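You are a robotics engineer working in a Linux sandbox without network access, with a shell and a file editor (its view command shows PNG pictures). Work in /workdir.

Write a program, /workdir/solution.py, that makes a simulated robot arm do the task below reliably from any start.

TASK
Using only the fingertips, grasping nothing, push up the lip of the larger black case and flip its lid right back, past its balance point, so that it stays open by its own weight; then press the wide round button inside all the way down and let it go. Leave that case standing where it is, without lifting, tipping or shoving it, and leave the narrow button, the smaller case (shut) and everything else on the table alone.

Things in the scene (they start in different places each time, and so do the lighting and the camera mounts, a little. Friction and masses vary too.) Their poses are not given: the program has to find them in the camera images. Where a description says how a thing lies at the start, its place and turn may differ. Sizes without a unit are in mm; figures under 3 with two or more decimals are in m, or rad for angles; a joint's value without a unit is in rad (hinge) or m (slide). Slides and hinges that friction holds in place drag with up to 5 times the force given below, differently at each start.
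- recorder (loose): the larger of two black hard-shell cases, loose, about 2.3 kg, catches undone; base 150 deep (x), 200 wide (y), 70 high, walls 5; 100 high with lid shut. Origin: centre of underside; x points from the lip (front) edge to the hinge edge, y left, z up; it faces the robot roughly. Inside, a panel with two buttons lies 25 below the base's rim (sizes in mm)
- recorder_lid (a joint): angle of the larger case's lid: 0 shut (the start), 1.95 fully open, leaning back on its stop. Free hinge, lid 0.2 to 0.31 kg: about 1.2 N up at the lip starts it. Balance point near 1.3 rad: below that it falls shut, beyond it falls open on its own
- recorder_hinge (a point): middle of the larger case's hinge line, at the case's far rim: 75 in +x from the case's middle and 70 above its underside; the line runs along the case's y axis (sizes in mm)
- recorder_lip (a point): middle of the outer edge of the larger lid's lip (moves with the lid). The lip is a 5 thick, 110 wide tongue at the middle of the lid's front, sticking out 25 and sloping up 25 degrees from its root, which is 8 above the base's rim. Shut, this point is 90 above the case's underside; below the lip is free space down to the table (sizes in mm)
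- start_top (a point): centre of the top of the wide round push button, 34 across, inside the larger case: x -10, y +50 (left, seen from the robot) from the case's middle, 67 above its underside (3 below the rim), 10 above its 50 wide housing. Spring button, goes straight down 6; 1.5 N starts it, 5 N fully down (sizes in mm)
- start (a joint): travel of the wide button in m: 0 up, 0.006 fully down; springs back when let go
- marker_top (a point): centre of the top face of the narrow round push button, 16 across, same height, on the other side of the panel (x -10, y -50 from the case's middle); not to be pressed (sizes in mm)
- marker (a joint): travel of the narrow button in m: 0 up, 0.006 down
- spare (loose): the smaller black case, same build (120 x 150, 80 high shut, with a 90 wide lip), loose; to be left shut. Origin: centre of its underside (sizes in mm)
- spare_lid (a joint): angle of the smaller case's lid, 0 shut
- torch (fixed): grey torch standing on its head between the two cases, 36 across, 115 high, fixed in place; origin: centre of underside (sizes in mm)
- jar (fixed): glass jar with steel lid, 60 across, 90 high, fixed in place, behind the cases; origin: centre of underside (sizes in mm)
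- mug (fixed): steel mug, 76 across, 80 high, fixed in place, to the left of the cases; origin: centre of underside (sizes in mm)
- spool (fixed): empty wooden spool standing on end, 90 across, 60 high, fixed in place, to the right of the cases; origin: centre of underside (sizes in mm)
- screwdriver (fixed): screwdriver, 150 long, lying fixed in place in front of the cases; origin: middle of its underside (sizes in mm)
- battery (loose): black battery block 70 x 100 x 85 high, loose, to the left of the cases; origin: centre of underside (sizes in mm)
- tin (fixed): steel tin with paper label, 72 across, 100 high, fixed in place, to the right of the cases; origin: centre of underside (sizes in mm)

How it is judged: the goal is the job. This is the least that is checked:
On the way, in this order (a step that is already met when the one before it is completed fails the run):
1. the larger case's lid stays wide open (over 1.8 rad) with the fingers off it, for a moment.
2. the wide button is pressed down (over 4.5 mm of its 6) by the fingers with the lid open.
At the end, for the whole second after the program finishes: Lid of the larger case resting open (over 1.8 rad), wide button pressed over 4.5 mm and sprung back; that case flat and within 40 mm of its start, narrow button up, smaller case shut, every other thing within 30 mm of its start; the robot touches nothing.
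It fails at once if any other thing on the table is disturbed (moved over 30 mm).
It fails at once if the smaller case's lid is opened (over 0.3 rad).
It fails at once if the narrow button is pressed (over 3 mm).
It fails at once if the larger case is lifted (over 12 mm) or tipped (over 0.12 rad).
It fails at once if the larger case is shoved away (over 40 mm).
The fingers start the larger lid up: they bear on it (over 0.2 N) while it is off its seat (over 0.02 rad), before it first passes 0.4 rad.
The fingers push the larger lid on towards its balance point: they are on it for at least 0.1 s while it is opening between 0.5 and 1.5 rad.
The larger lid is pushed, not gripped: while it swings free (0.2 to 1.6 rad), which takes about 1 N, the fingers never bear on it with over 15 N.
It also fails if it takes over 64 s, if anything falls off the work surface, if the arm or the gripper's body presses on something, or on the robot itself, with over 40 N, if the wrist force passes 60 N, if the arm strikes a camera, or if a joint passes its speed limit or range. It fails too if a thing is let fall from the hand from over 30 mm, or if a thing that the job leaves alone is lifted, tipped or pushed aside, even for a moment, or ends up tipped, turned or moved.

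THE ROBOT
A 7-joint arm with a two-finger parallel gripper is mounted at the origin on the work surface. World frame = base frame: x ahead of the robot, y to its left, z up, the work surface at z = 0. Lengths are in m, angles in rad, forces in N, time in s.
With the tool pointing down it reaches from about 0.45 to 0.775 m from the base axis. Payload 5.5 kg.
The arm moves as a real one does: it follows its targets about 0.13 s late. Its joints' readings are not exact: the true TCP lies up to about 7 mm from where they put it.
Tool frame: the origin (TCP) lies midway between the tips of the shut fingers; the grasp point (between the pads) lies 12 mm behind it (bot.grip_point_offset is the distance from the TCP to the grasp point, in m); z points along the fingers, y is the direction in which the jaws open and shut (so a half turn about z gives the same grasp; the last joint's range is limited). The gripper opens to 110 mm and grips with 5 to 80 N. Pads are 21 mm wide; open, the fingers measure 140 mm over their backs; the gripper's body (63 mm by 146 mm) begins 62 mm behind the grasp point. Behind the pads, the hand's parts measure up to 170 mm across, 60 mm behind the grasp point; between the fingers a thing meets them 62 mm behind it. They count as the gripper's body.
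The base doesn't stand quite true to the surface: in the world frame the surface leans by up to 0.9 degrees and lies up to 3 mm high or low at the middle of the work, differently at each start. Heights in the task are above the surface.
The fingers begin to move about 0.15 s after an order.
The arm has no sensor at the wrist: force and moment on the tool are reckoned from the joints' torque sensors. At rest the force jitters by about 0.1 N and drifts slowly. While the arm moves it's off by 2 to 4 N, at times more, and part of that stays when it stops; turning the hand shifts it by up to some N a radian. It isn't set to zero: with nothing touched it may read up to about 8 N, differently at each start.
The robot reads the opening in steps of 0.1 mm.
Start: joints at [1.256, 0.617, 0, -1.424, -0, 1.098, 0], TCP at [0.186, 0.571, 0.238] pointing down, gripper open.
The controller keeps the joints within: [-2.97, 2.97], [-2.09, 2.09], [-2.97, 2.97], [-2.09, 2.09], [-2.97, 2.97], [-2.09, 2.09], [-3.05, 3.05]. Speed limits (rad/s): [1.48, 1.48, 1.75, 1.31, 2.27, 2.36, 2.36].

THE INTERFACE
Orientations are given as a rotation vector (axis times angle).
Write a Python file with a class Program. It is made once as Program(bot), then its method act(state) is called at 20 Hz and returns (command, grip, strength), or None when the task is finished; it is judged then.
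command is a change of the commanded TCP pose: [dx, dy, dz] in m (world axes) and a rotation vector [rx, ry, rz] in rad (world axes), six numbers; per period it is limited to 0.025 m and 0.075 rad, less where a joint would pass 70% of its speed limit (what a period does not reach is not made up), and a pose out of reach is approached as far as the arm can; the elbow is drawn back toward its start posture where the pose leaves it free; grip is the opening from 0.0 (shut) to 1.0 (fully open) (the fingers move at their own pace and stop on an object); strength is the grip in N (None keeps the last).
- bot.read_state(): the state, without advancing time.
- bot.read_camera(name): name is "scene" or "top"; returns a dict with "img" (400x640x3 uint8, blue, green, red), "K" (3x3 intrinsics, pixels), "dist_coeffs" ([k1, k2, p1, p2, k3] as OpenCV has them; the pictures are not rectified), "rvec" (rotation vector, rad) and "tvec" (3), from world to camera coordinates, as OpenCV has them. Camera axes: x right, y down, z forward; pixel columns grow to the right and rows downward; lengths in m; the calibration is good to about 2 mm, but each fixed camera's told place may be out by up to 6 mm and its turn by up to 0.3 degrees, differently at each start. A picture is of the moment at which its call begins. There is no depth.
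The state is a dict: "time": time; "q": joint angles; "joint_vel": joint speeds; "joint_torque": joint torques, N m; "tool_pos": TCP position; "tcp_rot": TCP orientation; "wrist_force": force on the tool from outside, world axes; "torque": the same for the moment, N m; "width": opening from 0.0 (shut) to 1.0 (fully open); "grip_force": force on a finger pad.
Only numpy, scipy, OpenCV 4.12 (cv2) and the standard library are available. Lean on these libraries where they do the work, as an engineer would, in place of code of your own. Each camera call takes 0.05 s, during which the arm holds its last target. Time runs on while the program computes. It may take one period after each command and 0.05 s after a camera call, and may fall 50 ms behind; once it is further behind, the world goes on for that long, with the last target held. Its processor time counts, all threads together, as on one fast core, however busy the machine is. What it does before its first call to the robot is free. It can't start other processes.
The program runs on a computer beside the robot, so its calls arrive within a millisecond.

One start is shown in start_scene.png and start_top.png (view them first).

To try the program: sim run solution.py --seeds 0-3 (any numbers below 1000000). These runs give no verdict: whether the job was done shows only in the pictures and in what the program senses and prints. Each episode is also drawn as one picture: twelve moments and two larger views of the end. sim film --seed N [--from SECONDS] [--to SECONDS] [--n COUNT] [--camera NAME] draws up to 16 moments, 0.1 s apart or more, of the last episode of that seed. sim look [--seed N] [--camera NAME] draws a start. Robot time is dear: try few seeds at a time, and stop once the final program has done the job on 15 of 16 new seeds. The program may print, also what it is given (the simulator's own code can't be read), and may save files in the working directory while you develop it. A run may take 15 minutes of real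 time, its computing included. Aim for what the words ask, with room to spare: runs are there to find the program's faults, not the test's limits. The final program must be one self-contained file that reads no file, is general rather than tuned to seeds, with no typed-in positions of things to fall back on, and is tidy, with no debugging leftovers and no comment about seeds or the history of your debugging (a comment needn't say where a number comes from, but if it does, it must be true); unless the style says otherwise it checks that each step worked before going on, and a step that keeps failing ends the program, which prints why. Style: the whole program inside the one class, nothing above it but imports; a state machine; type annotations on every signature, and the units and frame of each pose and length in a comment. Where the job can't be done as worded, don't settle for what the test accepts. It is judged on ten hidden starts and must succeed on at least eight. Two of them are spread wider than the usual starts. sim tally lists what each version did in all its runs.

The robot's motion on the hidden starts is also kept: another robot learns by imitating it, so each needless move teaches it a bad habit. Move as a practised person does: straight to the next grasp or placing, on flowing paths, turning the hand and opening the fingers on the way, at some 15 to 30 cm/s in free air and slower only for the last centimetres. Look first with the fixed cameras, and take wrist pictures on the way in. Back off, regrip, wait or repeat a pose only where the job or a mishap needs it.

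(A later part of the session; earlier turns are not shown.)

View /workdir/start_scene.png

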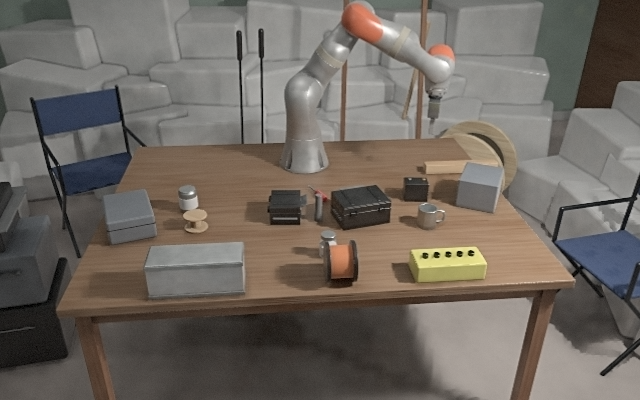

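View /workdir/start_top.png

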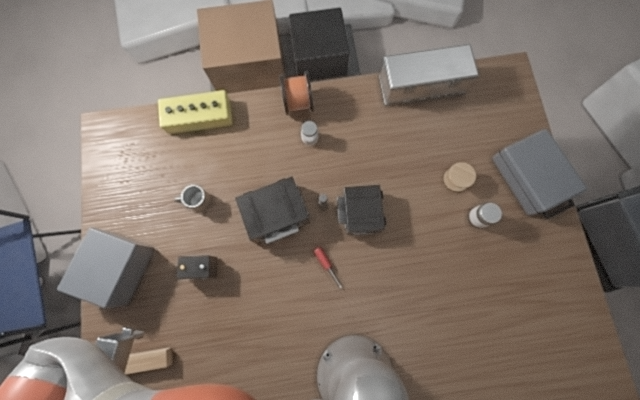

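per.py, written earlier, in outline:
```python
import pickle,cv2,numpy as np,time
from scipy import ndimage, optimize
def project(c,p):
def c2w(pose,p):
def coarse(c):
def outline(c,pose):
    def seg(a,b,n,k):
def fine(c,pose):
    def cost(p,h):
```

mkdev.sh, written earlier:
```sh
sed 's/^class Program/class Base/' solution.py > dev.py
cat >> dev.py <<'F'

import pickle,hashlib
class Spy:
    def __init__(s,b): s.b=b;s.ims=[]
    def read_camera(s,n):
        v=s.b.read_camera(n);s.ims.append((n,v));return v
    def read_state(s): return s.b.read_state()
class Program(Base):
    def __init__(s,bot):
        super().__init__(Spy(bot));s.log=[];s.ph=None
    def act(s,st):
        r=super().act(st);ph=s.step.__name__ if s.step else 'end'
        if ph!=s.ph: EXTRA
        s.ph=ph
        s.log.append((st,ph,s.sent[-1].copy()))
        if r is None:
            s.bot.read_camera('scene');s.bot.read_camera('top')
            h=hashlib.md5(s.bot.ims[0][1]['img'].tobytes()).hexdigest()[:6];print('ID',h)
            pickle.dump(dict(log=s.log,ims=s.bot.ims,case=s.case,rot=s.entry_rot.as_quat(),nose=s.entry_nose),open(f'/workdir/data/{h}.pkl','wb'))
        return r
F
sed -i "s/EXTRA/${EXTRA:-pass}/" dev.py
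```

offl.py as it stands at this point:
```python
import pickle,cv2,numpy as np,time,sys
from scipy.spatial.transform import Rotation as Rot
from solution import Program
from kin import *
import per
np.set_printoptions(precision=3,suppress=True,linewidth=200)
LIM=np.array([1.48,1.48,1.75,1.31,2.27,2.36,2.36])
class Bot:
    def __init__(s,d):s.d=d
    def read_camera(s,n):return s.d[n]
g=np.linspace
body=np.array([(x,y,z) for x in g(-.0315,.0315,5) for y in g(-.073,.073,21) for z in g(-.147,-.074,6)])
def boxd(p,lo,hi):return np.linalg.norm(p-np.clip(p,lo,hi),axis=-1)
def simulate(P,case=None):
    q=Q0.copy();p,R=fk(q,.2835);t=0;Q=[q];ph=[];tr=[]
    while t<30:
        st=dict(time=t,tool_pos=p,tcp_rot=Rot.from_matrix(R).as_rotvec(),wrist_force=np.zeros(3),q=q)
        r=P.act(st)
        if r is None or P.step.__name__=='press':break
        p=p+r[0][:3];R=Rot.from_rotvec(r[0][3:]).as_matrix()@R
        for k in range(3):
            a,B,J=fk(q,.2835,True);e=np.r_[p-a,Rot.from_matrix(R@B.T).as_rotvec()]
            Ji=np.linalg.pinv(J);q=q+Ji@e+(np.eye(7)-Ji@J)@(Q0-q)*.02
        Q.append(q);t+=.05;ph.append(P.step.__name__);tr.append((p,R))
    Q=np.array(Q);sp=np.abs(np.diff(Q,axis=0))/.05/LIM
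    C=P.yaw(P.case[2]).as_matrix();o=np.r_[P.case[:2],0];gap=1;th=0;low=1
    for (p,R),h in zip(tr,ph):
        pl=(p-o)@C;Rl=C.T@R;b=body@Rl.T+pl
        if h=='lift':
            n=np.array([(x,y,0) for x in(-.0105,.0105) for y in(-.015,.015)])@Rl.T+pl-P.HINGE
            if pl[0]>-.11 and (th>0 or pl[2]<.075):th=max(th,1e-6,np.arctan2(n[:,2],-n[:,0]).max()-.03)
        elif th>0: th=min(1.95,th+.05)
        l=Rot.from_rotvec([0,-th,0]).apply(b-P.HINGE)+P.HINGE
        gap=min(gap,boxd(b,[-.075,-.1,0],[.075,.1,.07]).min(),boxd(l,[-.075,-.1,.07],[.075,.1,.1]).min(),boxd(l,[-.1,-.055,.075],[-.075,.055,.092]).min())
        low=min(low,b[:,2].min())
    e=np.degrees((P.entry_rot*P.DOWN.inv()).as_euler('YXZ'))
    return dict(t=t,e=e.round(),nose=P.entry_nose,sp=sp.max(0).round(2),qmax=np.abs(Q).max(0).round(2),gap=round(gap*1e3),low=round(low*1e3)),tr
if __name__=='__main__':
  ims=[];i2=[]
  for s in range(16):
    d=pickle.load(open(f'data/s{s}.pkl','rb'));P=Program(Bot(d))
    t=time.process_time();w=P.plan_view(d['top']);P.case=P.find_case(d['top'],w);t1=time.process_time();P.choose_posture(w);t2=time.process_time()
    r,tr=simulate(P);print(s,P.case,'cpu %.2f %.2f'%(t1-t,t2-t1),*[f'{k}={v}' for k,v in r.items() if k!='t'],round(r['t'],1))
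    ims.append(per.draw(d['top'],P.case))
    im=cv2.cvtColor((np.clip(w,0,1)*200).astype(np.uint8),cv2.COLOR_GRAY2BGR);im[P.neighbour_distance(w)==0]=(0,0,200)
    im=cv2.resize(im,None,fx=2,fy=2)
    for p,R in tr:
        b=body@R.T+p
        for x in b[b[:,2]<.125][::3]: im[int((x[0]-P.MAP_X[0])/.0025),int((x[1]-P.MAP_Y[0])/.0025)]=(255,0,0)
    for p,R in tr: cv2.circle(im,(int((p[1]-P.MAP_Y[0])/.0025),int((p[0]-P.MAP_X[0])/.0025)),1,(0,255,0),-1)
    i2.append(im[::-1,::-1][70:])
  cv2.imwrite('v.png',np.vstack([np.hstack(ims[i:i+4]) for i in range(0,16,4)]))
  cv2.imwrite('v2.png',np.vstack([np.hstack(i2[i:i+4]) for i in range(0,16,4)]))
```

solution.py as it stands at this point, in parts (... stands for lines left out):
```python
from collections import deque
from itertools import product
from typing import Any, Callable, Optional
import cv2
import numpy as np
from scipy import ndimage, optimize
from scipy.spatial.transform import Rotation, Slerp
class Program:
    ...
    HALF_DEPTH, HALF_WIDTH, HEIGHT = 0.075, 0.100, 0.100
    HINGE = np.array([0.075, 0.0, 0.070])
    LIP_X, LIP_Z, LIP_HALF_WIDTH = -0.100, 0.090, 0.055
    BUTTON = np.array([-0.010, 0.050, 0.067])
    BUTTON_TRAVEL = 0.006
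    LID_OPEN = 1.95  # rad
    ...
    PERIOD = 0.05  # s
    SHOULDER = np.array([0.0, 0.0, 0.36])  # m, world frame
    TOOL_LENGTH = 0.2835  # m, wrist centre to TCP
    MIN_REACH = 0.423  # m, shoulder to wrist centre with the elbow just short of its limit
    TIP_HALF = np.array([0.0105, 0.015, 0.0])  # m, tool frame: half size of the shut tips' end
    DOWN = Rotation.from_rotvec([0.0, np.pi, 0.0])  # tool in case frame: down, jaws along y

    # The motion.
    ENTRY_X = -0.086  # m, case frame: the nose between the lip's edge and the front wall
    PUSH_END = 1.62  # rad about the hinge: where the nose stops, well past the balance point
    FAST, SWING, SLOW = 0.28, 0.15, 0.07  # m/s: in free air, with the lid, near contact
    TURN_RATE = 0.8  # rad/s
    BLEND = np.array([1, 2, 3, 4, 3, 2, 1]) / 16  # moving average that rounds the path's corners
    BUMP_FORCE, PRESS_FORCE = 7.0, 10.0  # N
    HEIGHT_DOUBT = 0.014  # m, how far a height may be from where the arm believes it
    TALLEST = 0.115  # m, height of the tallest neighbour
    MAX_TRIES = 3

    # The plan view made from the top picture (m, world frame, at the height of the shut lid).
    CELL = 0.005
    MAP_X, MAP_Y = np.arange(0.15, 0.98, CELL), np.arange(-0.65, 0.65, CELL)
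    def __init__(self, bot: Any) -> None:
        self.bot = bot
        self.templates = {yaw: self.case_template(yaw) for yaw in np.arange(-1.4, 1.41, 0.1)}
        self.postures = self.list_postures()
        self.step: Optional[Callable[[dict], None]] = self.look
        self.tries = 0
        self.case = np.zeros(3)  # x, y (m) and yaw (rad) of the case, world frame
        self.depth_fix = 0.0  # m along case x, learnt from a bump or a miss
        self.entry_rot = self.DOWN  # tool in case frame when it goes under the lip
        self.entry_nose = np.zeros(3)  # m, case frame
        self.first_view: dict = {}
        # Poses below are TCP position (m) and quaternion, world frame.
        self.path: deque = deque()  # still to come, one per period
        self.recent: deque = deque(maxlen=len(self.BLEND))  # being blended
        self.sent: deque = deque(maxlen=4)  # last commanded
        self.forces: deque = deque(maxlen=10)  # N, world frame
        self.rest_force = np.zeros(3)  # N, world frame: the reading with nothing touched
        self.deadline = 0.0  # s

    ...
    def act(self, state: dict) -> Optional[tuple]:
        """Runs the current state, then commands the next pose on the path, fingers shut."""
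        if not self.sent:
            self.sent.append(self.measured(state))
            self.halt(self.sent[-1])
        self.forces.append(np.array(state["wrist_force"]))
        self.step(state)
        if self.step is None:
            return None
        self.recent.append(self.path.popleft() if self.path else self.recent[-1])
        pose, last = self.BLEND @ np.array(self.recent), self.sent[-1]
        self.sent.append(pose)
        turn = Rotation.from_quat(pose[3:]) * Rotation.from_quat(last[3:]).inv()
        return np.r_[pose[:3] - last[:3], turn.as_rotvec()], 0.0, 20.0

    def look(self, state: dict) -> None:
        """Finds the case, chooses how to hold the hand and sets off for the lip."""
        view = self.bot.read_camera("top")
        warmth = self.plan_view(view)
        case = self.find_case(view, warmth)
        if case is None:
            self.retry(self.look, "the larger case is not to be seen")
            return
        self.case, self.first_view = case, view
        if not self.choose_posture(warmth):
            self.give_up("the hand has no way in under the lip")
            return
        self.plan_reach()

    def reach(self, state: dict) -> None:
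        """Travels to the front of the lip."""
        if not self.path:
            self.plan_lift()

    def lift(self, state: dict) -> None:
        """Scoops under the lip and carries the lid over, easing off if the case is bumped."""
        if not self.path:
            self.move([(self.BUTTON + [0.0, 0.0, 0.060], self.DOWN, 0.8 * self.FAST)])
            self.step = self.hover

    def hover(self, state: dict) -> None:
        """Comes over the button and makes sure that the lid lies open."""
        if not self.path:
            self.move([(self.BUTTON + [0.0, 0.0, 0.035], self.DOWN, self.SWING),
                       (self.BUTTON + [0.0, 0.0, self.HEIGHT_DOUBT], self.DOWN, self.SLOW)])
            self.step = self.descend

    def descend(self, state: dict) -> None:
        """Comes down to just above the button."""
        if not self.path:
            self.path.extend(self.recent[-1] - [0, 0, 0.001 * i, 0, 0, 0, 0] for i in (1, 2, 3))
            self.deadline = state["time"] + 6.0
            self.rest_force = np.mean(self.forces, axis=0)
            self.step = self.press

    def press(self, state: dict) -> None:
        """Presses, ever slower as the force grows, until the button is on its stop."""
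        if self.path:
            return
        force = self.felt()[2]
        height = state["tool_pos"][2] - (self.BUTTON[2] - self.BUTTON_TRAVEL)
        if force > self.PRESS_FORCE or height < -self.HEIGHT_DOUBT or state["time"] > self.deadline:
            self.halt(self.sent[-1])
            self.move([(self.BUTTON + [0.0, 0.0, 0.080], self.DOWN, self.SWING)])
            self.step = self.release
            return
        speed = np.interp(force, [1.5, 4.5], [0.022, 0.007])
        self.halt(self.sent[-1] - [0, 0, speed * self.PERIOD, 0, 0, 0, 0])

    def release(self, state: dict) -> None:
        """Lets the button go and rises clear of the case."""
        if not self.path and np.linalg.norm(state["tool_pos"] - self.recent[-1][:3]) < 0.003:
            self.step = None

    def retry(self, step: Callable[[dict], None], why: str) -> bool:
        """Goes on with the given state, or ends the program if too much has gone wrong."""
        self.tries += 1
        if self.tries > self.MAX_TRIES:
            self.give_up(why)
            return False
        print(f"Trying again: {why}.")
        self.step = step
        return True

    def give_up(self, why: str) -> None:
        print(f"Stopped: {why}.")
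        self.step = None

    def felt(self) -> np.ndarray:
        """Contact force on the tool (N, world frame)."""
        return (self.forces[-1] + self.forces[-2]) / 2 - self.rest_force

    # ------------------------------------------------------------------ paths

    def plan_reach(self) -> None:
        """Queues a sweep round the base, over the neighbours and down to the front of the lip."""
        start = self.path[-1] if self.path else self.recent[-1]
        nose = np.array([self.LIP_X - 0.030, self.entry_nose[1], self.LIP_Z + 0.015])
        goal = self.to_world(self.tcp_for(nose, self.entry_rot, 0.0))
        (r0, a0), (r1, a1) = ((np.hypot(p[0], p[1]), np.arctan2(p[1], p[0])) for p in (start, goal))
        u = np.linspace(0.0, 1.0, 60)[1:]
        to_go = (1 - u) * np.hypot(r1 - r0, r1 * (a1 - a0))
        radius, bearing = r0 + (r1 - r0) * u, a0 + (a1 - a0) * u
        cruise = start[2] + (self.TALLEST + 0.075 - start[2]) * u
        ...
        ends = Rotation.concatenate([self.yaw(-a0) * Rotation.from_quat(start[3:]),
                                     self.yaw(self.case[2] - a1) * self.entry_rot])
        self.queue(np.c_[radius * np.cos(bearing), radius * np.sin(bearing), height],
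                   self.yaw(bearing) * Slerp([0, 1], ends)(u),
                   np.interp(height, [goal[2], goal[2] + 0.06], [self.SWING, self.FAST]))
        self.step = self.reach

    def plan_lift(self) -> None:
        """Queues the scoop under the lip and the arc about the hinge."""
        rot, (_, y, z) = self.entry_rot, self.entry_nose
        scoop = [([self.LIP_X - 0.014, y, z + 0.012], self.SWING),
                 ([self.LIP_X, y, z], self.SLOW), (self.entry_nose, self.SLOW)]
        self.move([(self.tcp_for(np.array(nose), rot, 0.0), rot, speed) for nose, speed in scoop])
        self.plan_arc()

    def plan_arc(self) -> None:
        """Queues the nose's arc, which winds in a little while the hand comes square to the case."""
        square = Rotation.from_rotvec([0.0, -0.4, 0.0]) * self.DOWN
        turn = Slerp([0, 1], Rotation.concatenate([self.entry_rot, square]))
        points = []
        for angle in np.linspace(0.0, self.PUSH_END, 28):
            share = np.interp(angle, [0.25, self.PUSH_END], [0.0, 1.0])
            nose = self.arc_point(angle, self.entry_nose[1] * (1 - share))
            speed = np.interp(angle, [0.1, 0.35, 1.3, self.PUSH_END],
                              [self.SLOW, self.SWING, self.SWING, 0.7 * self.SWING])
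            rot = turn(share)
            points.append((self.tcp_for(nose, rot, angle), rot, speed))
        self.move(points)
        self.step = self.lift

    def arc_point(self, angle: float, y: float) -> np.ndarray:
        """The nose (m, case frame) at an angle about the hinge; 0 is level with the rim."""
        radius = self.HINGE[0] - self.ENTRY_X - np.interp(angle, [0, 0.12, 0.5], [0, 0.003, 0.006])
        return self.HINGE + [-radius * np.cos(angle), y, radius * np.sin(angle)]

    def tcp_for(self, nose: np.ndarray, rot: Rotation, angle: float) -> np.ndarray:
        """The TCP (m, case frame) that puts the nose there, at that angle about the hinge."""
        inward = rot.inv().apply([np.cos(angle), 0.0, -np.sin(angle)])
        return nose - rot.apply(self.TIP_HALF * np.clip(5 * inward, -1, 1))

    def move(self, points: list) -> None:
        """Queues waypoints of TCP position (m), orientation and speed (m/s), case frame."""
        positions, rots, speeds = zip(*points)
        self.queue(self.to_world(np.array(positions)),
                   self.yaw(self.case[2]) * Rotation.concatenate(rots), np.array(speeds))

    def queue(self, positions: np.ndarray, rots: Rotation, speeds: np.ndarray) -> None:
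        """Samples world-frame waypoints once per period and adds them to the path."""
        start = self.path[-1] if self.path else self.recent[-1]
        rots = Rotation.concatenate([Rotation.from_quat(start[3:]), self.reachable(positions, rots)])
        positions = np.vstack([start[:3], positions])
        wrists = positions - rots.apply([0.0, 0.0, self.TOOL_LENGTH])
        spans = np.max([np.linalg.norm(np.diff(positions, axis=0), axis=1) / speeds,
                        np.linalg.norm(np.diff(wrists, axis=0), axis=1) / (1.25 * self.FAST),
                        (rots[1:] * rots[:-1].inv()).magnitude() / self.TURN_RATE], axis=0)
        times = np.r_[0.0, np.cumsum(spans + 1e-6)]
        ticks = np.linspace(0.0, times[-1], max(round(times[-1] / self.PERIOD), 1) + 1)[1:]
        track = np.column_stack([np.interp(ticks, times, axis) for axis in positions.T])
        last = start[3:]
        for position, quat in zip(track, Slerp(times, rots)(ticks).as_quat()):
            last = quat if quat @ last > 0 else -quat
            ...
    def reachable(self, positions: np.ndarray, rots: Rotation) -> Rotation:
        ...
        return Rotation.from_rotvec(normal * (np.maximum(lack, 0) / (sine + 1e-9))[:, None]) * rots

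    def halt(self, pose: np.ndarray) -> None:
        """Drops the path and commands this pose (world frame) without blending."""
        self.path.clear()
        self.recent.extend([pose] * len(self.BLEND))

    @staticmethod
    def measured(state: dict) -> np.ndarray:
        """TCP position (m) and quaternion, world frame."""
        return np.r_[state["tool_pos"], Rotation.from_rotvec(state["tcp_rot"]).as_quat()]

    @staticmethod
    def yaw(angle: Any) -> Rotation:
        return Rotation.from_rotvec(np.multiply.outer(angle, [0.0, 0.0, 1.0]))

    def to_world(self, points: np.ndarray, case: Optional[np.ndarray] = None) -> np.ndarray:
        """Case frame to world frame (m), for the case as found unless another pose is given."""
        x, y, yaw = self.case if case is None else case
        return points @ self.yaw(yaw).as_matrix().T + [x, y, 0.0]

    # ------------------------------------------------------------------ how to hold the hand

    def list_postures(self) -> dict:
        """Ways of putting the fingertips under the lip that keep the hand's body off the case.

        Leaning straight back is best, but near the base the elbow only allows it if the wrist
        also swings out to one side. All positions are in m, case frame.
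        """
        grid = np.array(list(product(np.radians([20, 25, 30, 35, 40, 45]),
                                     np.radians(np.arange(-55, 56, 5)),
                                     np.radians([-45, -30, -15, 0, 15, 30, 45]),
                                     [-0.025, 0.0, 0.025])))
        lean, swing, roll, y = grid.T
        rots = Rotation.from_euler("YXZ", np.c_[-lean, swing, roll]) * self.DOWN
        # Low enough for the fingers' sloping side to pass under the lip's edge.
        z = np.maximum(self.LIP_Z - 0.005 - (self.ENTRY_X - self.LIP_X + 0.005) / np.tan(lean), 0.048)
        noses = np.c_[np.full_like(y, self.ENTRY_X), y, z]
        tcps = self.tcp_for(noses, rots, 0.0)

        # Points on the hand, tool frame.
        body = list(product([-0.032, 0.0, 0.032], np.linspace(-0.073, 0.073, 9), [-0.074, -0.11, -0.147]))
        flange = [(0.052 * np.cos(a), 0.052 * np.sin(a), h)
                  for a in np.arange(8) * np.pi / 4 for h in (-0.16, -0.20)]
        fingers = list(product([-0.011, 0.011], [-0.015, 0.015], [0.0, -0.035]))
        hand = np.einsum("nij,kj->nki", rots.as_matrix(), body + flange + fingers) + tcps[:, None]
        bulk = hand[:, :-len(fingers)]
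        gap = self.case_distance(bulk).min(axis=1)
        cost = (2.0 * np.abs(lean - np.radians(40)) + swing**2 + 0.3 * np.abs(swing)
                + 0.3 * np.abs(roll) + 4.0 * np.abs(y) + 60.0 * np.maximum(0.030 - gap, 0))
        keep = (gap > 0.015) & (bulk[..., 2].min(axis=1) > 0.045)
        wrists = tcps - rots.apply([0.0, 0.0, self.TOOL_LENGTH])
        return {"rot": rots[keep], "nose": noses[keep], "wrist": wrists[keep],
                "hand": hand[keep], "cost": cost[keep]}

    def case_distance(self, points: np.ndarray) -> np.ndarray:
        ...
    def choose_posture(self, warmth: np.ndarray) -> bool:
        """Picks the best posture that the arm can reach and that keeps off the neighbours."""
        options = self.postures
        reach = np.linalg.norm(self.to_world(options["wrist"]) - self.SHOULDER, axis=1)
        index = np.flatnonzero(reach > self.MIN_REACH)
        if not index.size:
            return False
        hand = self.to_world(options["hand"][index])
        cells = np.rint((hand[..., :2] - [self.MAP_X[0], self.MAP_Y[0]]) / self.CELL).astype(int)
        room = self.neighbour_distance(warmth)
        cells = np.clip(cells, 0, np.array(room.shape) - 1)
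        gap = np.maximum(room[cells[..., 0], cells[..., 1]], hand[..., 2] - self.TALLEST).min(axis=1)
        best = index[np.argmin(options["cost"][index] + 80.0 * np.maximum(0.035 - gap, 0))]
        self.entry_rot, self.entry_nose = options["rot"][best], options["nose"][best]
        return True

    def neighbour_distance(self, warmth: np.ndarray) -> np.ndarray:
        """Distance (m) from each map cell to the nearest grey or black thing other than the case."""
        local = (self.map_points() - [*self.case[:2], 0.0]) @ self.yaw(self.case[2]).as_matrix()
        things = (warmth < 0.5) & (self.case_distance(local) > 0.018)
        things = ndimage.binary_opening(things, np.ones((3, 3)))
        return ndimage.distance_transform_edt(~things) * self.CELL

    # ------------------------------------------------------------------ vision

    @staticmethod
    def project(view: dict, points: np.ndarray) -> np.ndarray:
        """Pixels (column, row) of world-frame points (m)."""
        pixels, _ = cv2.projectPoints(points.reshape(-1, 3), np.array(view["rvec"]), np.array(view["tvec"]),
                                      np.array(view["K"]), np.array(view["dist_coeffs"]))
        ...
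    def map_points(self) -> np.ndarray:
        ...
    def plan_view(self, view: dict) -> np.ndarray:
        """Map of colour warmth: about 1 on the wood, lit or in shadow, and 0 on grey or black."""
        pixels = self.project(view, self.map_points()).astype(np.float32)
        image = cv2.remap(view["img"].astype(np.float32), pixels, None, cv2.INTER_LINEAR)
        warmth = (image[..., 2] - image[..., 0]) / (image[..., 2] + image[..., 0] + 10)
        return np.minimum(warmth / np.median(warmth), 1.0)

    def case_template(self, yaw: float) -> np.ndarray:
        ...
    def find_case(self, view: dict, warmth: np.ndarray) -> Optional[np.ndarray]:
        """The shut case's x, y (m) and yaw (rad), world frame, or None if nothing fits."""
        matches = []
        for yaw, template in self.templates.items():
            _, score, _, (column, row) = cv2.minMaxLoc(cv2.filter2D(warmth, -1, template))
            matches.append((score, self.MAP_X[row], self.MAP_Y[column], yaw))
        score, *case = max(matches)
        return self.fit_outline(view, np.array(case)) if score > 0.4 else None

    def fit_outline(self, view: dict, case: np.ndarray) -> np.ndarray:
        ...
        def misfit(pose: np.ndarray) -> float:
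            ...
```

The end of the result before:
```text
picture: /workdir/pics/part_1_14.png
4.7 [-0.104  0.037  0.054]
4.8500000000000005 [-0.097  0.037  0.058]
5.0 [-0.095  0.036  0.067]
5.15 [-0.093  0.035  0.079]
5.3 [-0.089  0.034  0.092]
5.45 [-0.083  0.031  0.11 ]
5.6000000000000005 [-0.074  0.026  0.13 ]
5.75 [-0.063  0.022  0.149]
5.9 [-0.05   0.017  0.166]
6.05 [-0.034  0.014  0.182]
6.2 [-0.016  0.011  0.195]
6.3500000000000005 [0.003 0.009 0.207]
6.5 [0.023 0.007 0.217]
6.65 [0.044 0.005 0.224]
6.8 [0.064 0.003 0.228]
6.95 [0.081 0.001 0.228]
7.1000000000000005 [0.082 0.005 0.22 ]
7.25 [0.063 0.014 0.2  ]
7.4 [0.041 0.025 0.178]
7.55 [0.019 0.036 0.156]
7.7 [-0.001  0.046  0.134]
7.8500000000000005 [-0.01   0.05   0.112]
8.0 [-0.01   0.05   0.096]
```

```bash
cd /workdir; cat > v3.py <<'E'
import pickle,cv2,numpy as np,sys
from per import project,c2w
from scipy.spatial.transform import Rotation as Rot
rows=[]
H=np.array([.075,0,.07])
for s in sys.argv[1:]:
    d=pickle.load(open(f'data/r{s}.pkl','rb'));r=[]
    s0=pickle.load(open(f'data/s{s}.pkl','rb'))
    for n,v in [('scene',s0['scene'])]+d['ims'][1:]:
        u=project(v,c2w(d['case'],[[.06,0,.1]]))[0].astype(int);w=55
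        im=cv2.resize((255*(v['img'][u[1]-w:u[1]+w,u[0]-w:u[0]+w]/255.)**.6).astype(np.uint8),None,fx=3.6,fy=3.6,interpolation=cv2.INTER_CUBIC)
        p=np.array([[x,y,z] for x in(-.075,.075) for y in(-.1,.1) for z in(.07,.1)]+[[-.1,y,.09] for y in(-.055,.055)])
        for a in (project(v,c2w(d['case'],Rot.from_rotvec([0,1.95,0]).apply(p-H)+H))-(u-w)+.5)*3.6: cv2.circle(im,tuple(a.astype(int)),2,(0,0,255),-1)
        r.append(im)
    rows.append(np.hstack(r))
cv2.imwrite('v.png',np.vstack(rows))
E
python3 v3.py 2 3
```

View /workdir/v.png

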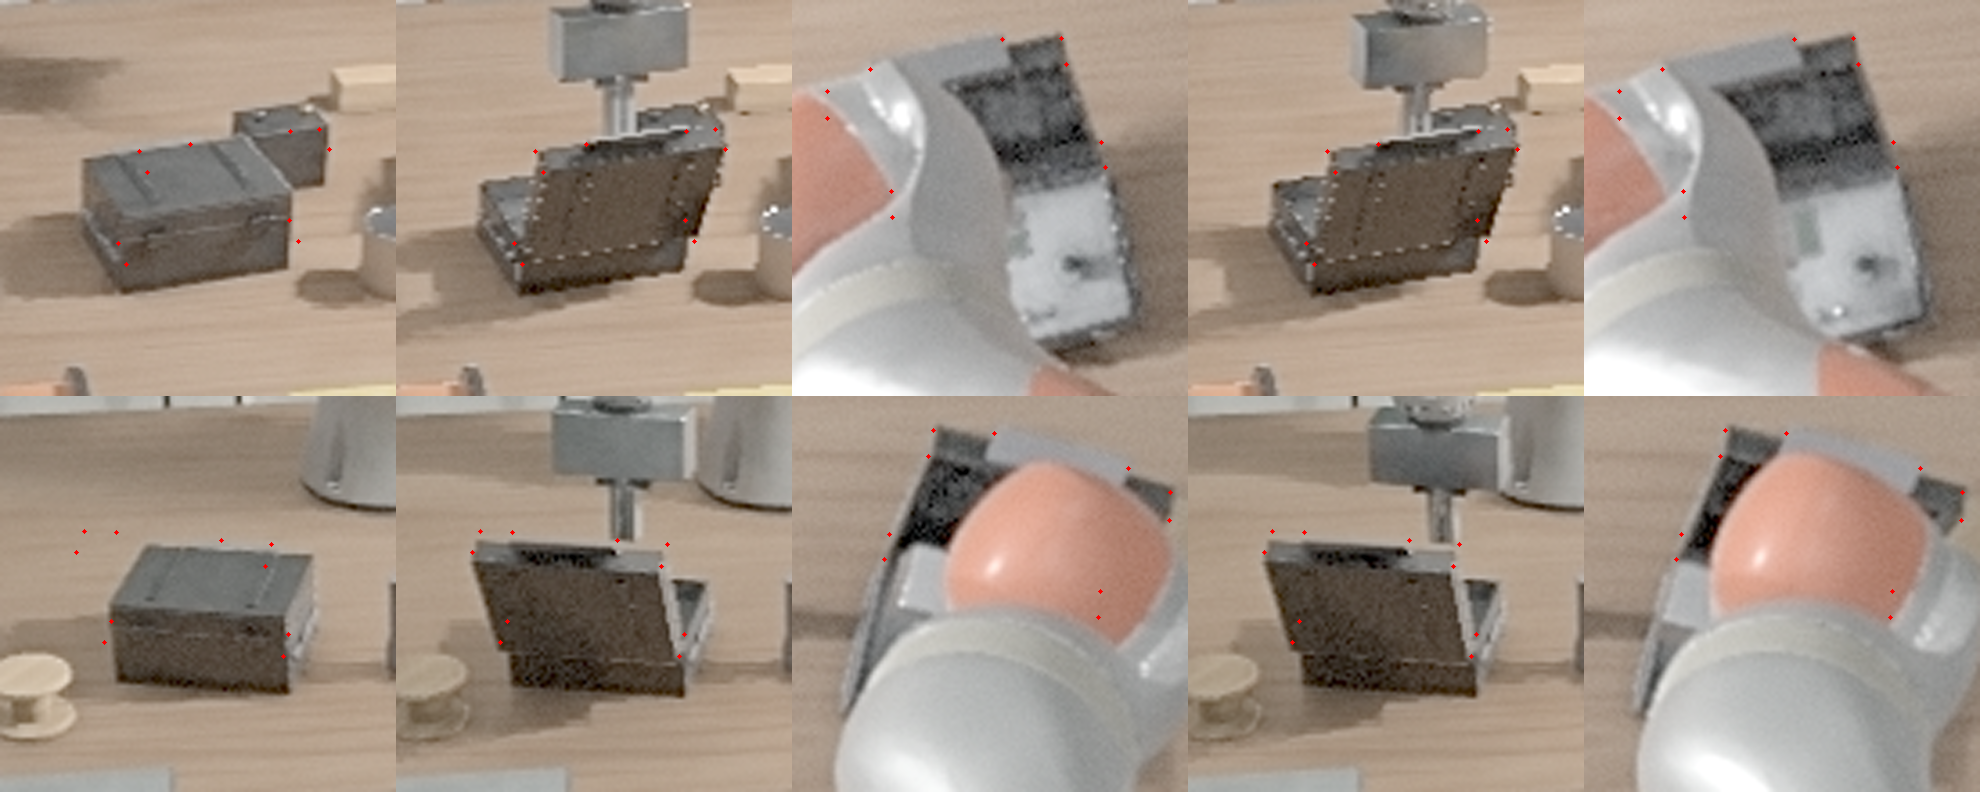

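```bash
cd /workdir; python3 - <<'E'
s=open('solution.py').read()
a=s.index('    def look(self');b=s.index('    def retry(self')
s=s[:a]+'''    def look(self, state: dict) -> None:
        """Finds the case, chooses how to hold the hand and sets off for the lip."""
        view = self.bot.read_camera("top")
        warmth = self.plan_view(view)
        case = self.find_case(view, warmth)
        if case is None:
            self.may_retry("the larger case is not to be seen")
            return
        self.case, self.first_view = case, view
        if self.choose_posture(warmth):
            self.plan_reach()
        else:
            self.give_up("the hand has no way in under the lip")

    def reach(self, state: dict) -> None:
        """Travels to the front of the lip."""
        if self.unobstructed() and not self.path:
            self.plan_lift()

    def lift(self, state: dict) -> None:
        """Scoops under the lip and carries the lid over, giving way if the case resists."""
        outward = self.to_case(np.array(state["tool_pos"])) - self.HINGE
        outward = self.yaw(self.case[2]).apply(outward * [1, 0, 1] / np.hypot(outward[0], outward[2]))
        if self.felt() @ outward > self.BUMP_FORCE and self.yielded < self.MAX_YIELD:
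            self.yielded += 0.001
            for pose in (*self.recent, *self.path):
                pose[:3] += 0.001 * outward
        if self.unobstructed() and not self.path:
            self.plan_hover()

    def hover(self, state: dict) -> None:
        """Comes over the button and makes sure that the lid lies open."""
        if not self.unobstructed() or self.path:
            return
        if self.lid_is_open():
            self.plan_descent()
        elif self.may_retry("the lid is not open"):
            self.case[:2] += self.yaw(self.case[2]).apply([self.MISS_STEP, 0.0, 0.0])[:2]
            self.plan_reach()

    def descend(self, state: dict) -> None:
        """Comes down to just above the button."""
        if self.unobstructed() and not self.path:
            self.step = self.press

    def press(self, state: dict) -> None:
        """Presses, ever slower as the spring's force grows, until the button is on its stop."""
        self.rest_force[2] = min(self.rest_force[2], np.mean(self.forces, axis=0)[2])
        force = self.felt()[2]
        height = state["tool_pos"][2] - (self.BUTTON[2] - self.BUTTON_TRAVEL)
        if force < self.PRESS_FORCE and height > -self.HEIGHT_DOUBT:
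            speed = np.interp(force, [1.2, 2.7, 4.2], [0.017, 0.007, 0.003])
            self.halt(self.sent - [0, 0, speed * self.PERIOD, 0, 0, 0, 0])
            return
        self.pressed = force >= self.PRESS_FORCE and height < self.HEIGHT_DOUBT
        self.move([(self.BUTTON + [0.0, 0.0, 0.070], self.DOWN, self.SWING)])
        self.step = self.release

    def release(self, state: dict) -> None:
        """Lets the button go and rises clear of the case."""
        if self.path or np.linalg.norm(state["tool_pos"] - self.recent[-1][:3]) > 0.005:
            return
        if self.pressed:
            print("Done: the lid is open and the button has been pressed.")
            self.step = None
        elif self.may_retry("the button's stop was not felt where it should be"):
            self.step = self.hover

    def unobstructed(self) -> bool:
        """Ends the program if the hand has run into something."""
        if np.linalg.norm(self.felt()) > self.CRASH_FORCE:
            self.give_up("the hand has run into something")
        return self.step is not None

    def may_retry(self, why: str) -> bool:
        """Counts a mishap, and ends the program if there have been too many."""
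        self.mishaps += 1
        if self.mishaps > self.MAX_MISHAPS:
            self.give_up(why)
            return False
        print(f"Trying again: {why}.")
        return True

'''+s[s.index('    def give_up'):]
a=s.index('    def plan_lift');b=s.index('    def move(self')
s=s[:a]+'''    def plan_lift(self) -> None:
        """Queues the scoop under the lip and the nose's arc about the hinge.

        The hand comes upright as the lid rises, so that the lip's edge rides on the fingers' side
        while the nose goes deeper. After that the nose only creeps outwards along the lip: going
        inwards it could catch on the lid's front wall.
        """
        _, y, z = self.entry_nose
        noses = [[self.LIP_X - 0.014, y, z + 0.012], [self.LIP_X, y, z], self.entry_nose]
        angles = np.linspace(0.0, self.PUSH_END, 28)
        radii = np.interp(angles, [0.0, 0.55, self.PUSH_END], [self.HINGE[0] - self.ENTRY_X, 0.151, 0.162])
        arc = self.HINGE + np.c_[-radii * np.cos(angles), np.full_like(radii, y), radii * np.sin(angles)]
        noses, angles = np.vstack([noses, arc]), np.r_[np.zeros(len(noses)), angles]
        upright = Rotation.from_rotvec([0.0, -0.17, 0.0]) * self.DOWN
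        rots = Slerp([0, 1], Rotation.concatenate([self.entry_rot, upright]))(
            np.interp(angles, [0.05, 0.8], [0.0, 1.0]))
        heading = self.yaw(self.case[2])
        rots = heading.inv() * self.reachable(self.to_world(self.tcp_for(noses, rots, angles)), heading * rots)
        speeds = np.interp(angles, [0.1, 0.3, 1.3, self.PUSH_END],
                           [self.SLOW, self.SWING, self.SWING, 0.7 * self.SWING])
        speeds[0] = self.SWING
        self.move(list(zip(self.tcp_for(noses, rots, angles), rots, speeds)))
        self.rest_force, self.yielded = np.mean(self.forces, axis=0), 0.0
        self.step = self.lift

    def plan_hover(self) -> None:
        """Queues a curve that leaves the lid level, backwards, and ends going down to the button."""
        start, goal = self.to_case(self.recent[-1][:3]), self.BUTTON + [0.0, 0.0, 0.060]
        corner = np.r_[goal[:2], start[2]]
        first = self.yaw(-self.case[2]) * Rotation.from_quat(self.recent[-1][3:])
        turn = Slerp([0, 1], Rotation.concatenate([first, self.DOWN]))
        self.move([((1 - u)**2 * start + 2 * u * (1 - u) * corner + u**2 * goal, turn(u), 0.8 * self.FAST)
                   for u in np.linspace(0.0, 1.0, 13)[1:]])
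        self.step = self.hover

    def plan_descent(self) -> None:
        """Queues the way down to the button, slowing as it comes near."""
        self.move([(self.BUTTON + [0.0, 0.0, height], self.DOWN, speed)
                   for height, speed in ((0.030, self.SWING), (0.012, self.SLOW), (0.008, 0.02))])
        self.rest_force = np.mean(self.forces, axis=0)
        self.step = self.descend

    def tcp_for(self, nose: np.ndarray, rot: Rotation, angle: Any) -> np.ndarray:
        """The TCP (m, case frame) that puts the nose there, at that angle about the hinge."""
        inward = rot.inv().apply(np.stack([np.cos(angle), np.zeros_like(angle), -np.sin(angle)], axis=-1))
        side = np.clip(5 * inward[..., 1:2], -1, 1)
        return nose - rot.apply(self.TIP_HALF * ([-1, 0, 0] + side * [0, 1, 0]))

'''+s[b:]
s=s.replace('''        if not self.sent:
            self.sent.append(self.measured(state))
            self.halt(self.sent[-1])
        self.forces.append(np.array(state["wrist_force"]))
''','''        if not self.recent:
            self.sent = np.r_[state["tool_pos"], Rotation.from_rotvec(state["tcp_rot"]).as_quat()]
            self.halt(self.sent)
            self.rest_force = np.array(state["wrist_force"])
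        self.forces.append(np.array(state["wrist_force"]))
''').replace('''self.recent[-1])
        pose, last = self.BLEND @ np.array(self.recent), self.sent[-1]
        self.sent.append(pose)
''','''self.recent[-1].copy())
        last, pose = self.sent, self.BLEND @ np.array(self.recent)
        self.sent = pose
''').replace("self.recent.extend([pose] * len(self.BLEND))","self.recent.extend(pose.copy() for _ in self.BLEND)")
a=s.index('    @staticmethod\n    def measured');b=s.index('    @staticmethod\n    def yaw')
s=s[:a]+s[b:]
s=s.replace('''    # ------------------------------------------------------------------ how to hold''','''    def to_case(self, points: np.ndarray) -> np.ndarray:
        """World frame to case frame (m)."""
        return (points - [*self.case[:2], 0.0]) @ self.yaw(self.case[2]).as_matrix()

    # ------------------------------------------------------------------ how to hold''')
s=s.replace("self.tries = 0","self.mishaps = 0").replace("        self.depth_fix = 0.0  # m along case x, learnt from a bump or a miss\n","")
s=s.replace("self.sent: deque = deque(maxlen=4)  # last commanded","self.sent = np.zeros(7)  # last commanded")
s=s.replace("deque(maxlen=10)  # N","deque(maxlen=6)  # N")
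s=s.replace("        self.deadline = 0.0  # s\n","        self.yielded = 0.0  # m that the arc has been moved outwards\n        self.pressed = False\n")
s=s.replace("    BUMP_FORCE, PRESS_FORCE = 7.0, 10.0  # N\n","    BUMP_FORCE, PRESS_FORCE, CRASH_FORCE = 8.0, 9.0, 35.0  # N\n    MAX_YIELD = 0.005  # m, how far the arc may give way to a bump\n    MISS_STEP = 0.007  # m, how much deeper to go after missing the lip\n").replace("MAX_TRIES","MAX_MISHAPS").replace("HEIGHT_DOUBT = 0.014","HEIGHT_DOUBT = 0.016")
s=s.replace("(self.forces[-1] + self.forces[-2]) / 2","np.mean(list(self.forces)[-2:], axis=0)")
s=s.replace("np.abs(lean - np.radians(40))","np.abs(lean - np.radians(35))").replace("[20, 25, 30, 35, 40, 45]","[20, 25, 30, 35, 40]")
s=s.replace('''        wrists = tcps - rots.apply([0.0, 0.0, self.TOOL_LENGTH])
        return {"rot"''','''        wrists = tcps - rots.apply([0.0, 0.0, self.TOOL_LENGTH])
        hand = np.hstack([hand, hand + [-0.028, 0.0, 0.012]])  # also where the scoop begins
        return {"rot"''')
a=s.index('        room = self.neighbour_distance');b=s.index('        best = index[')
s=s[:a]+'''        cells = np.clip(cells, 0, np.array(warmth.shape) - 1)
        gap = np.min([np.maximum(room[cells[..., 0], cells[..., 1]], hand[..., 2] - height).min(axis=1)
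                      for room, height in self.neighbours(warmth)], axis=0)
'''+s[b:]
a=s.index('    def neighbour_distance');b=s.index('    # ------------------------------------------------------------------ vision')
s=s[:a]+'''    def neighbours(self, warmth: np.ndarray) -> list:
        """Maps of the distance (m) to the other things, each with their greatest height (m)."""
        grey = (warmth < 0.5) & (self.case_distance(self.to_case(self.map_points())) > 0.018)
        red = warmth > 1.7  # the screwdriver's handle
        return [(ndimage.distance_transform_edt(~ndimage.binary_opening(mask, np.ones((3, 3)))) * self.CELL, height)
                for mask, height in ((grey, self.TALLEST), (red, 0.030))]

'''+s[b:]
s=s.replace("return np.minimum(warmth / np.median(warmth), 1.0)","return warmth / np.median(warmth)").replace("        matches = []\n","        matches, warmth = [], np.minimum(warmth, 1.0)\n")
s+='''
    def lid_is_open(self) -> bool:
        self.bot.read_camera("scene"); self.bot.read_camera("top")
        return True
'''
open('solution.py','w').write(s)
s=open('offl.py').read()
s=s.replace("im[P.neighbour_distance(w)==0]=(0,0,200)","N=P.neighbours(w);im[N[0][0]==0]=(0,0,200);im[N[1][0]==0]=(0,200,200)").replace("(Q0-q)*.02","(Q0-q)*.03").replace("ims=[];i2=[]","ims=[];i2=[]").replace("return dict(t=t,","P.tr=tr;P.ph=ph\n    return dict(t=t,").replace("w=P.plan_view(d['top']);P.case=P.find_case(d['top'],w);t1=time.process_time();P.choose_posture(w)","w=P.plan_view(d['top']);P.case=P.find_case(d['top'],w);t1=time.process_time();P.choose_posture(w)")
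open('offl.py','w').write(s)
E
sed -i 's/s.sent\[-1\].copy()/s.sent.copy()/' mkdev.sh
python3 offl.py
cat > contact.py <<'E'
from offl import *
# quasi-static lid on the fingers, with pose errors: misses, ledge catches, wall rubs
from scipy.spatial import ConvexHull
t25=np.tan(np.radians(25))
def inside(x,z,y):
    box=(x>-.15)&(z>0)&(z<.03)
    u=-.15-x
    lip=(u>=0)&(u<.025)&(z>.0052+u*t25)&(z<.0108+u*t25)&(abs(y)<.055)
    return box|lip
F=np.array([(x,y,z) for x in(-.0105,.0105) for y in(-.015,.015) for z in -g(0,.074,75)]+[(-.0105,y,0) for y in g(-.015,.015,7)])
TH=np.arange(0,1.9,.004)
def run(P,e):
    C=P.yaw(P.case[2]).as_matrix();o=np.r_[P.case[:2],0];th=0;jump=0;wall=-1;bg=1;S=[]
    T=[(C.T@(p-o)+e-P.HINGE,C.T@R) for (p,R),h in zip(P.tr,P.ph) if h in('lift','hover')]
    for (p0,R0),(p1,R1) in zip(T,T[1:]):
      for u in(.25,.5,.75,1):
        f=(F@R0.T+p0)*(1-u)+(F@R1.T+p1)*u
        m=f[:,2]<0
        if m.any() and th<1:wall=max(wall,f[m,0].max()+.15)
        if th>=1.5: continue
        def hit(t):
            x=f[:,0]*np.cos(t)-f[:,2]*np.sin(t);z=f[:,0]*np.sin(t)+f[:,2]*np.cos(t);return inside(x,z,f[:,1])
        t=th
        while hit(t).any():S.append((t,-F[hit(t),2].mean()));t+=.002
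        jump=max(jump,t-th)
        if th<1.3 and t==th:
            while t>0 and not hit(t-.002).any():t-=.002
        th=t
      if th<1.4:
        l=Rot.from_rotvec([0,-th,0]).apply(body@R1.T+p1)
        bg=min(bg,boxd(l,[-.15,-.1,0],[0,.1,.03]).min(),boxd(l,[-.175,-.055,.012],[-.15,.055,.022]).min())
    return th,jump,wall,bg,np.array(S)
for s in(0,2,3,8,14):
    d=pickle.load(open(f'data/s{s}.pkl','rb'));P=Program(Bot(d));r,tr=simulate(P);print(s,r['e'])
    S=run(P,np.zeros(3))[4];print(' contact mm from tip',[(t,round(1e3*S[abs(S[:,0]-t).argmin(),1])) for t in(0,.2,.4,.6,.8,1,1.3)])
    for ez in(10,5,0,-5,-10):
        print(' ez%3d'%ez,'  '.join('%.1f/%.2f/%3d/%2d'%(a,b,c*1e3,dd*1e3) for a,b,c,dd,_ in(run(P,np.array([ex,0,ez])*1e-3) for ex in(-16,-12,-6,0,6,10,14))))
E
time python3 contact.py
```

```text
0 [ 0.527  0.283 -0.387] cpu 0.10 0.02 e=[-35.   0.   0.] nose=[-0.086 -0.025  0.058] sp=[0.52 0.47 0.34 0.33 0.31 0.3  0.33] qmax=[1.71 1.06 0.91 2.   0.45 1.1  1.3 ] gap=41 low=95 6.6
1 [ 0.594 -0.211  0.374] cpu 0.08 0.02 e=[-35.   0.   0.] nose=[-0.086  0.     0.058] sp=[0.41 0.26 0.19 0.5  0.64 0.19 0.68] qmax=[1.26 0.86 0.54 1.98 1.6  1.1  2.42] gap=41 low=95 8.1
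2 [0.508 0.29  0.14 ] cpu 0.08 0.01 e=[-20.  -5.   0.] nose=[-0.086  0.     0.048] sp=[0.26 0.34 0.28 0.43 0.14 0.26 0.27] qmax=[1.26 0.85 0.53 2.06 0.27 1.1  0.69] gap=26 low=98 6.1
3 [ 0.471 -0.233 -0.258] cpu 0.09 0.01 e=[-35.  40. -15.] nose=[-0.086 -0.025  0.058] sp=[0.46 0.36 0.18 0.34 0.55 0.32 0.62] qmax=[1.26 0.94 0.68 2.06 1.4  1.34 1.96] gap=21 low=46 8.2
4 [ 0.627  0.105 -0.159] cpu 0.08 0.01 e=[-35. -10.  -0.] nose=[-0.086  0.     0.058] sp=[0.5  0.45 0.41 0.52 0.22 0.44 0.23] qmax=[1.26 0.94 0.86 2.06 0.37 1.1  0.74] gap=32 low=85 6.5
5 [ 0.563 -0.225 -0.106] cpu 0.08 0.01 e=[-35.  15. -15.] nose=[-0.086 -0.025  0.058] sp=[0.37 0.33 0.22 0.44 0.71 0.23 0.64] qmax=[1.26 0.9  0.73 2.06 1.77 1.1  1.95] gap=35 low=68 8.1
6 [0.473 0.262 0.021] cpu 0.08 0.01 e=[-35. -15.  30.] nose=[-0.086  0.025  0.058] sp=[0.59 0.51 0.37 0.53 0.26 0.25 0.48] qmax=[1.7  1.01 0.83 2.06 0.49 1.1  1.05] gap=35 low=59 5.8
7 [ 0.603 -0.203 -0.121] cpu 0.08 0.01 e=[-35.  15.  -0.] nose=[-0.086  0.     0.058] sp=[0.43 0.32 0.28 0.54 0.82 0.25 0.84] qmax=[1.26 0.9  0.78 2.06 1.89 1.1  2.1 ] gap=28 low=80 7.7
8 [0.49  0.272 0.413] cpu 0.08 0.01 e=[-35. -40.  15.] nose=[-0.086  0.025  0.058] sp=[0.86 0.66 0.57 0.51 0.31 0.26 0.46] qmax=[1.8  1.19 0.94 2.06 0.63 1.1  1.18] gap=21 low=46 6.2
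9 [ 0.442 -0.239  0.197] cpu 0.10 0.01 e=[-35.  15.  -0.] nose=[-0.086 -0.025  0.058] sp=[0.46 0.32 0.16 0.42 0.51 0.2  0.67] qmax=[1.26 0.83 0.57 2.06 1.29 1.1  2.43] gap=33 low=80 8.3
10 [ 0.566  0.163 -0.203] cpu 0.12 0.02 e=[-35. -10.  15.] nose=[-0.086  0.     0.058] sp=[0.56 0.5  0.41 0.39 0.24 0.34 0.32] qmax=[1.46 1.   0.84 2.06 0.34 1.1  0.92] gap=32 low=73 6.3
11 [ 0.539  0.173 -0.807] cpu 0.10 0.02 e=[-35.   0.   0.] nose=[-0.086  0.     0.058] sp=[0.47 0.4  0.25 0.23 0.2  0.2  0.29] qmax=[1.54 1.13 0.94 1.8  0.46 1.1  1.51] gap=41 low=95 7.0
12 [ 0.57  -0.234 -0.128] cpu 0.09 0.01 e=[-35.  15.  -0.] nose=[-0.086 -0.025  0.058] sp=[0.39 0.32 0.24 0.5  0.75 0.24 0.8 ] qmax=[1.26 0.9  0.75 2.06 1.8  1.1  2.18] gap=33 low=80 8.0
13 [ 0.525 -0.095  0.151] cpu 0.08 0.01 e=[-35.  25. -30.] nose=[-0.086 -0.025  0.058] sp=[0.42 0.37 0.19 0.37 0.56 0.25 0.47] qmax=[1.26 0.88 0.55 2.06 1.47 1.13 1.77] gap=32 low=48 7.8
14 [ 0.585 -0.257  0.325] cpu 0.08 0.02 e=[-35.  -5.  15.] nose=[-0.086  0.025  0.058] sp=[0.56 0.31 0.48 0.5  0.76 0.23 0.85] qmax=[1.26 0.94 0.83 2.06 1.87 1.1  2.84] gap=39 low=78 8.2
15 [ 0.514  0.141 -0.265] cpu 0.08 0.01 e=[-35. -15.  15.] nose=[-0.086  0.025  0.058] sp=[0.63 0.51 0.33 0.4  0.24 0.25 0.34] qmax=[1.56 1.05 0.89 2.06 0.38 1.1  1.14] gap=35 low=68 6.3
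0 [-35.   0.   0.]
 contact mm from tip [(0, 24), (0.2, 26), (0.4, 29), (0.6, 27), (0.8, 22), (1, 9), (1.3, 0)]
 ez 10 0.0/0.00/-29/58  1.4/0.01/-25/56  1.4/0.01/-19/52  1.5/0.01/-13/47  1.5/0.01/ -7/38  1.5/0.01/ -3/33  1.5/0.01/  0/28
 ez  5 1.4/0.01/-27/47  1.4/0.01/-23/52  1.5/0.01/-17/49  1.5/0.01/-11/43  1.5/0.01/ -5/37  1.5/0.01/ -1/31  1.5/0.01/  2/26
 ez  0 1.4/0.01/-26/50  1.4/0.01/-22/48  1.5/0.01/-16/45  1.5/0.01/-10/40  1.5/0.01/ -4/34  1.5/0.01/  0/30  1.5/0.01/  3/25
 ez -5 1.4/0.01/-26/46  1.4/0.01/-22/43  1.5/0.01/-16/40  1.5/0.01/-10/36  1.5/0.01/ -4/30  1.5/0.01/  0/27  1.5/0.01/  3/23
 ez-10 1.4/0.01/-25/42  1.5/0.01/-21/40  1.5/0.01/-15/36  1.5/0.01/ -9/32  1.5/0.01/ -3/27  1.5/0.01/  0/23  1.5/0.01/  4/19
2 [-20.  -5.   0.]
 contact mm from tip [(0, 36), (0.2, 33), (0.4, 34), (0.6, 31), (0.8, 25), (1, 9), (1.3, 0)]
 ez 10 1.4/0.01/-26/40  1.4/0.01/-22/39  1.4/0.01/-16/37  1.5/0.01/-10/29  1.5/0.01/ -4/17  1.5/0.01/  0/11  1.5/0.01/  3/ 4
 ez  5 1.4/0.01/-26/35  1.4/0.01/-22/34  1.5/0.01/-16/32  1.5/0.01/-10/27  1.5/0.01/ -4/15  1.5/0.01/  0/ 8  1.5/0.01/  3/ 3
 ez  0 1.4/0.01/-26/30  1.4/0.01/-22/29  1.5/0.01/-16/28  1.5/0.01/-10/25  1.5/0.01/ -4/14  1.5/0.01/  0/ 6  1.5/0.01/  3/ 0
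 ez -5 1.4/0.01/-25/26  1.4/0.01/-21/24  1.5/0.01/-15/23  1.5/0.01/ -9/20  1.5/0.01/ -3/12  1.5/0.01/  0/ 5  1.5/0.01/  4/ 0
 ez-10 1.4/0.01/-24/21  1.4/0.01/-20/20  1.5/0.01/-14/18  1.5/0.01/ -8/16  1.5/0.01/ -2/11  1.5/0.01/  1/ 3  1.5/0.01/  5/ 0
3 [-35.  40. -15.]
 contact mm from tip [(0, 16), (0.2, 18), (0.4, 20), (0.6, 25), (0.8, 25), (1, 4), (1.3, 0)]
 ez 10 1.4/0.02/-27/35  1.4/0.02/-23/32  1.4/0.01/-17/27  1.5/0.01/-11/22  1.5/0.01/ -5/17  1.5/0.01/ -1/14  1.5/0.01/  2/10
 ez  5 1.4/0.02/-26/35  1.4/0.01/-22/31  1.5/0.01/-16/26  1.5/0.01/-10/21  1.5/0.01/ -4/16  1.5/0.01/  0/13  1.5/0.01/  3/ 9
 ez  0 1.4/0.02/-26/34  1.4/0.02/-22/30  1.5/0.01/-16/25  1.5/0.01/-10/21  1.5/0.01/ -4/16  1.5/0.01/  0/12  1.5/0.01/  3/ 8
 ez -5 1.4/0.02/-25/32  1.4/0.01/-21/28  1.5/0.01/-15/23  1.5/0.01/ -9/19  1.5/0.01/ -3/14  1.5/0.01/  0/11  1.5/0.01/  4/ 8
 ez-10 1.4/0.02/-25/30  1.5/0.01/-21/26  1.5/0.01/-15/21  1.5/0.01/ -9/17  1.5/0.01/ -3/12  1.5/0.01/  0/ 9  1.5/0.01/  4/ 6
8 [-35. -40.  15.]
 contact mm from tip [(0, 16), (0.2, 18), (0.4, 21), (0.6, 25), (0.8, 25), (1, 9), (1.3, 0)]
 ez 10 1.4/0.01/-27/35  1.4/0.02/-23/32  1.4/0.01/-17/27  1.5/0.01/-11/22  1.5/0.01/ -5/17  1.5/0.01/ -1/14  1.5/0.01/  2/10
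 ez  5 1.4/0.02/-26/35  1.4/0.02/-22/31  1.5/0.01/-16/26  1.5/0.01/-10/21  1.5/0.01/ -4/16  1.5/0.01/  0/13  1.5/0.01/  3/ 9
 ez  0 1.4/0.02/-26/34  1.4/0.01/-22/30  1.5/0.01/-16/26  1.5/0.01/-10/21  1.5/0.01/ -4/16  1.5/0.01/  0/12  1.5/0.01/  3/ 8
 ez -5 1.4/0.02/-25/33  1.4/0.01/-21/29  1.5/0.01/-15/24  1.5/0.01/ -9/20  1.5/0.01/ -3/15  1.5/0.01/  0/11  1.5/0.01/  4/ 8
 ez-10 1.4/0.02/-25/31  1.4/0.01/-21/27  1.5/0.01/-15/23  1.5/0.01/ -9/18  1.5/0.01/ -3/13  1.5/0.01/  0/10  1.5/0.01/  4/ 7
14 [-35.  -5.  15.]
 contact mm from tip [(0, 25), (0.2, 26), (0.4, 27), (0.6, 30), (0.8, 24), (1, 9), (1.3, 0)]
 ez 10 1.4/0.01/-29/46  1.4/0.01/-25/53  1.4/0.01/-19/50  1.5/0.01/-13/44  1.5/0.01/ -7/36  1.5/0.01/ -3/30  1.5/0.01/  0/25
 ez  5 1.4/0.01/-27/46  1.4/0.01/-23/49  1.5/0.01/-17/46  1.5/0.01/-11/41  1.5/0.01/ -5/34  1.5/0.01/ -1/29  1.5/0.01/  2/24
 ez  0 1.4/0.01/-26/45  1.4/0.01/-22/45  1.5/0.01/-16/42  1.5/0.01/-10/37  1.5/0.01/ -4/32  1.5/0.01/  0/28  1.5/0.01/  3/22
 ez -5 1.4/0.01/-25/45  1.4/0.01/-21/42  1.5/0.01/-15/38  1.5/0.01/ -9/34  1.5/0.01/ -3/28  1.5/0.01/  0/24  1.5/0.01/  4/21
 ez-10 1.4/0.01/-25/41  1.4/0.01/-21/38  1.5/0.01/-15/34  1.5/0.01/ -9/30  1.5/0.01/ -3/25  1.5/0.01/  0/21  1.5/0.01/  4/17

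real	0m12.147s
user	0m12.620s
sys	0m0.104s
```

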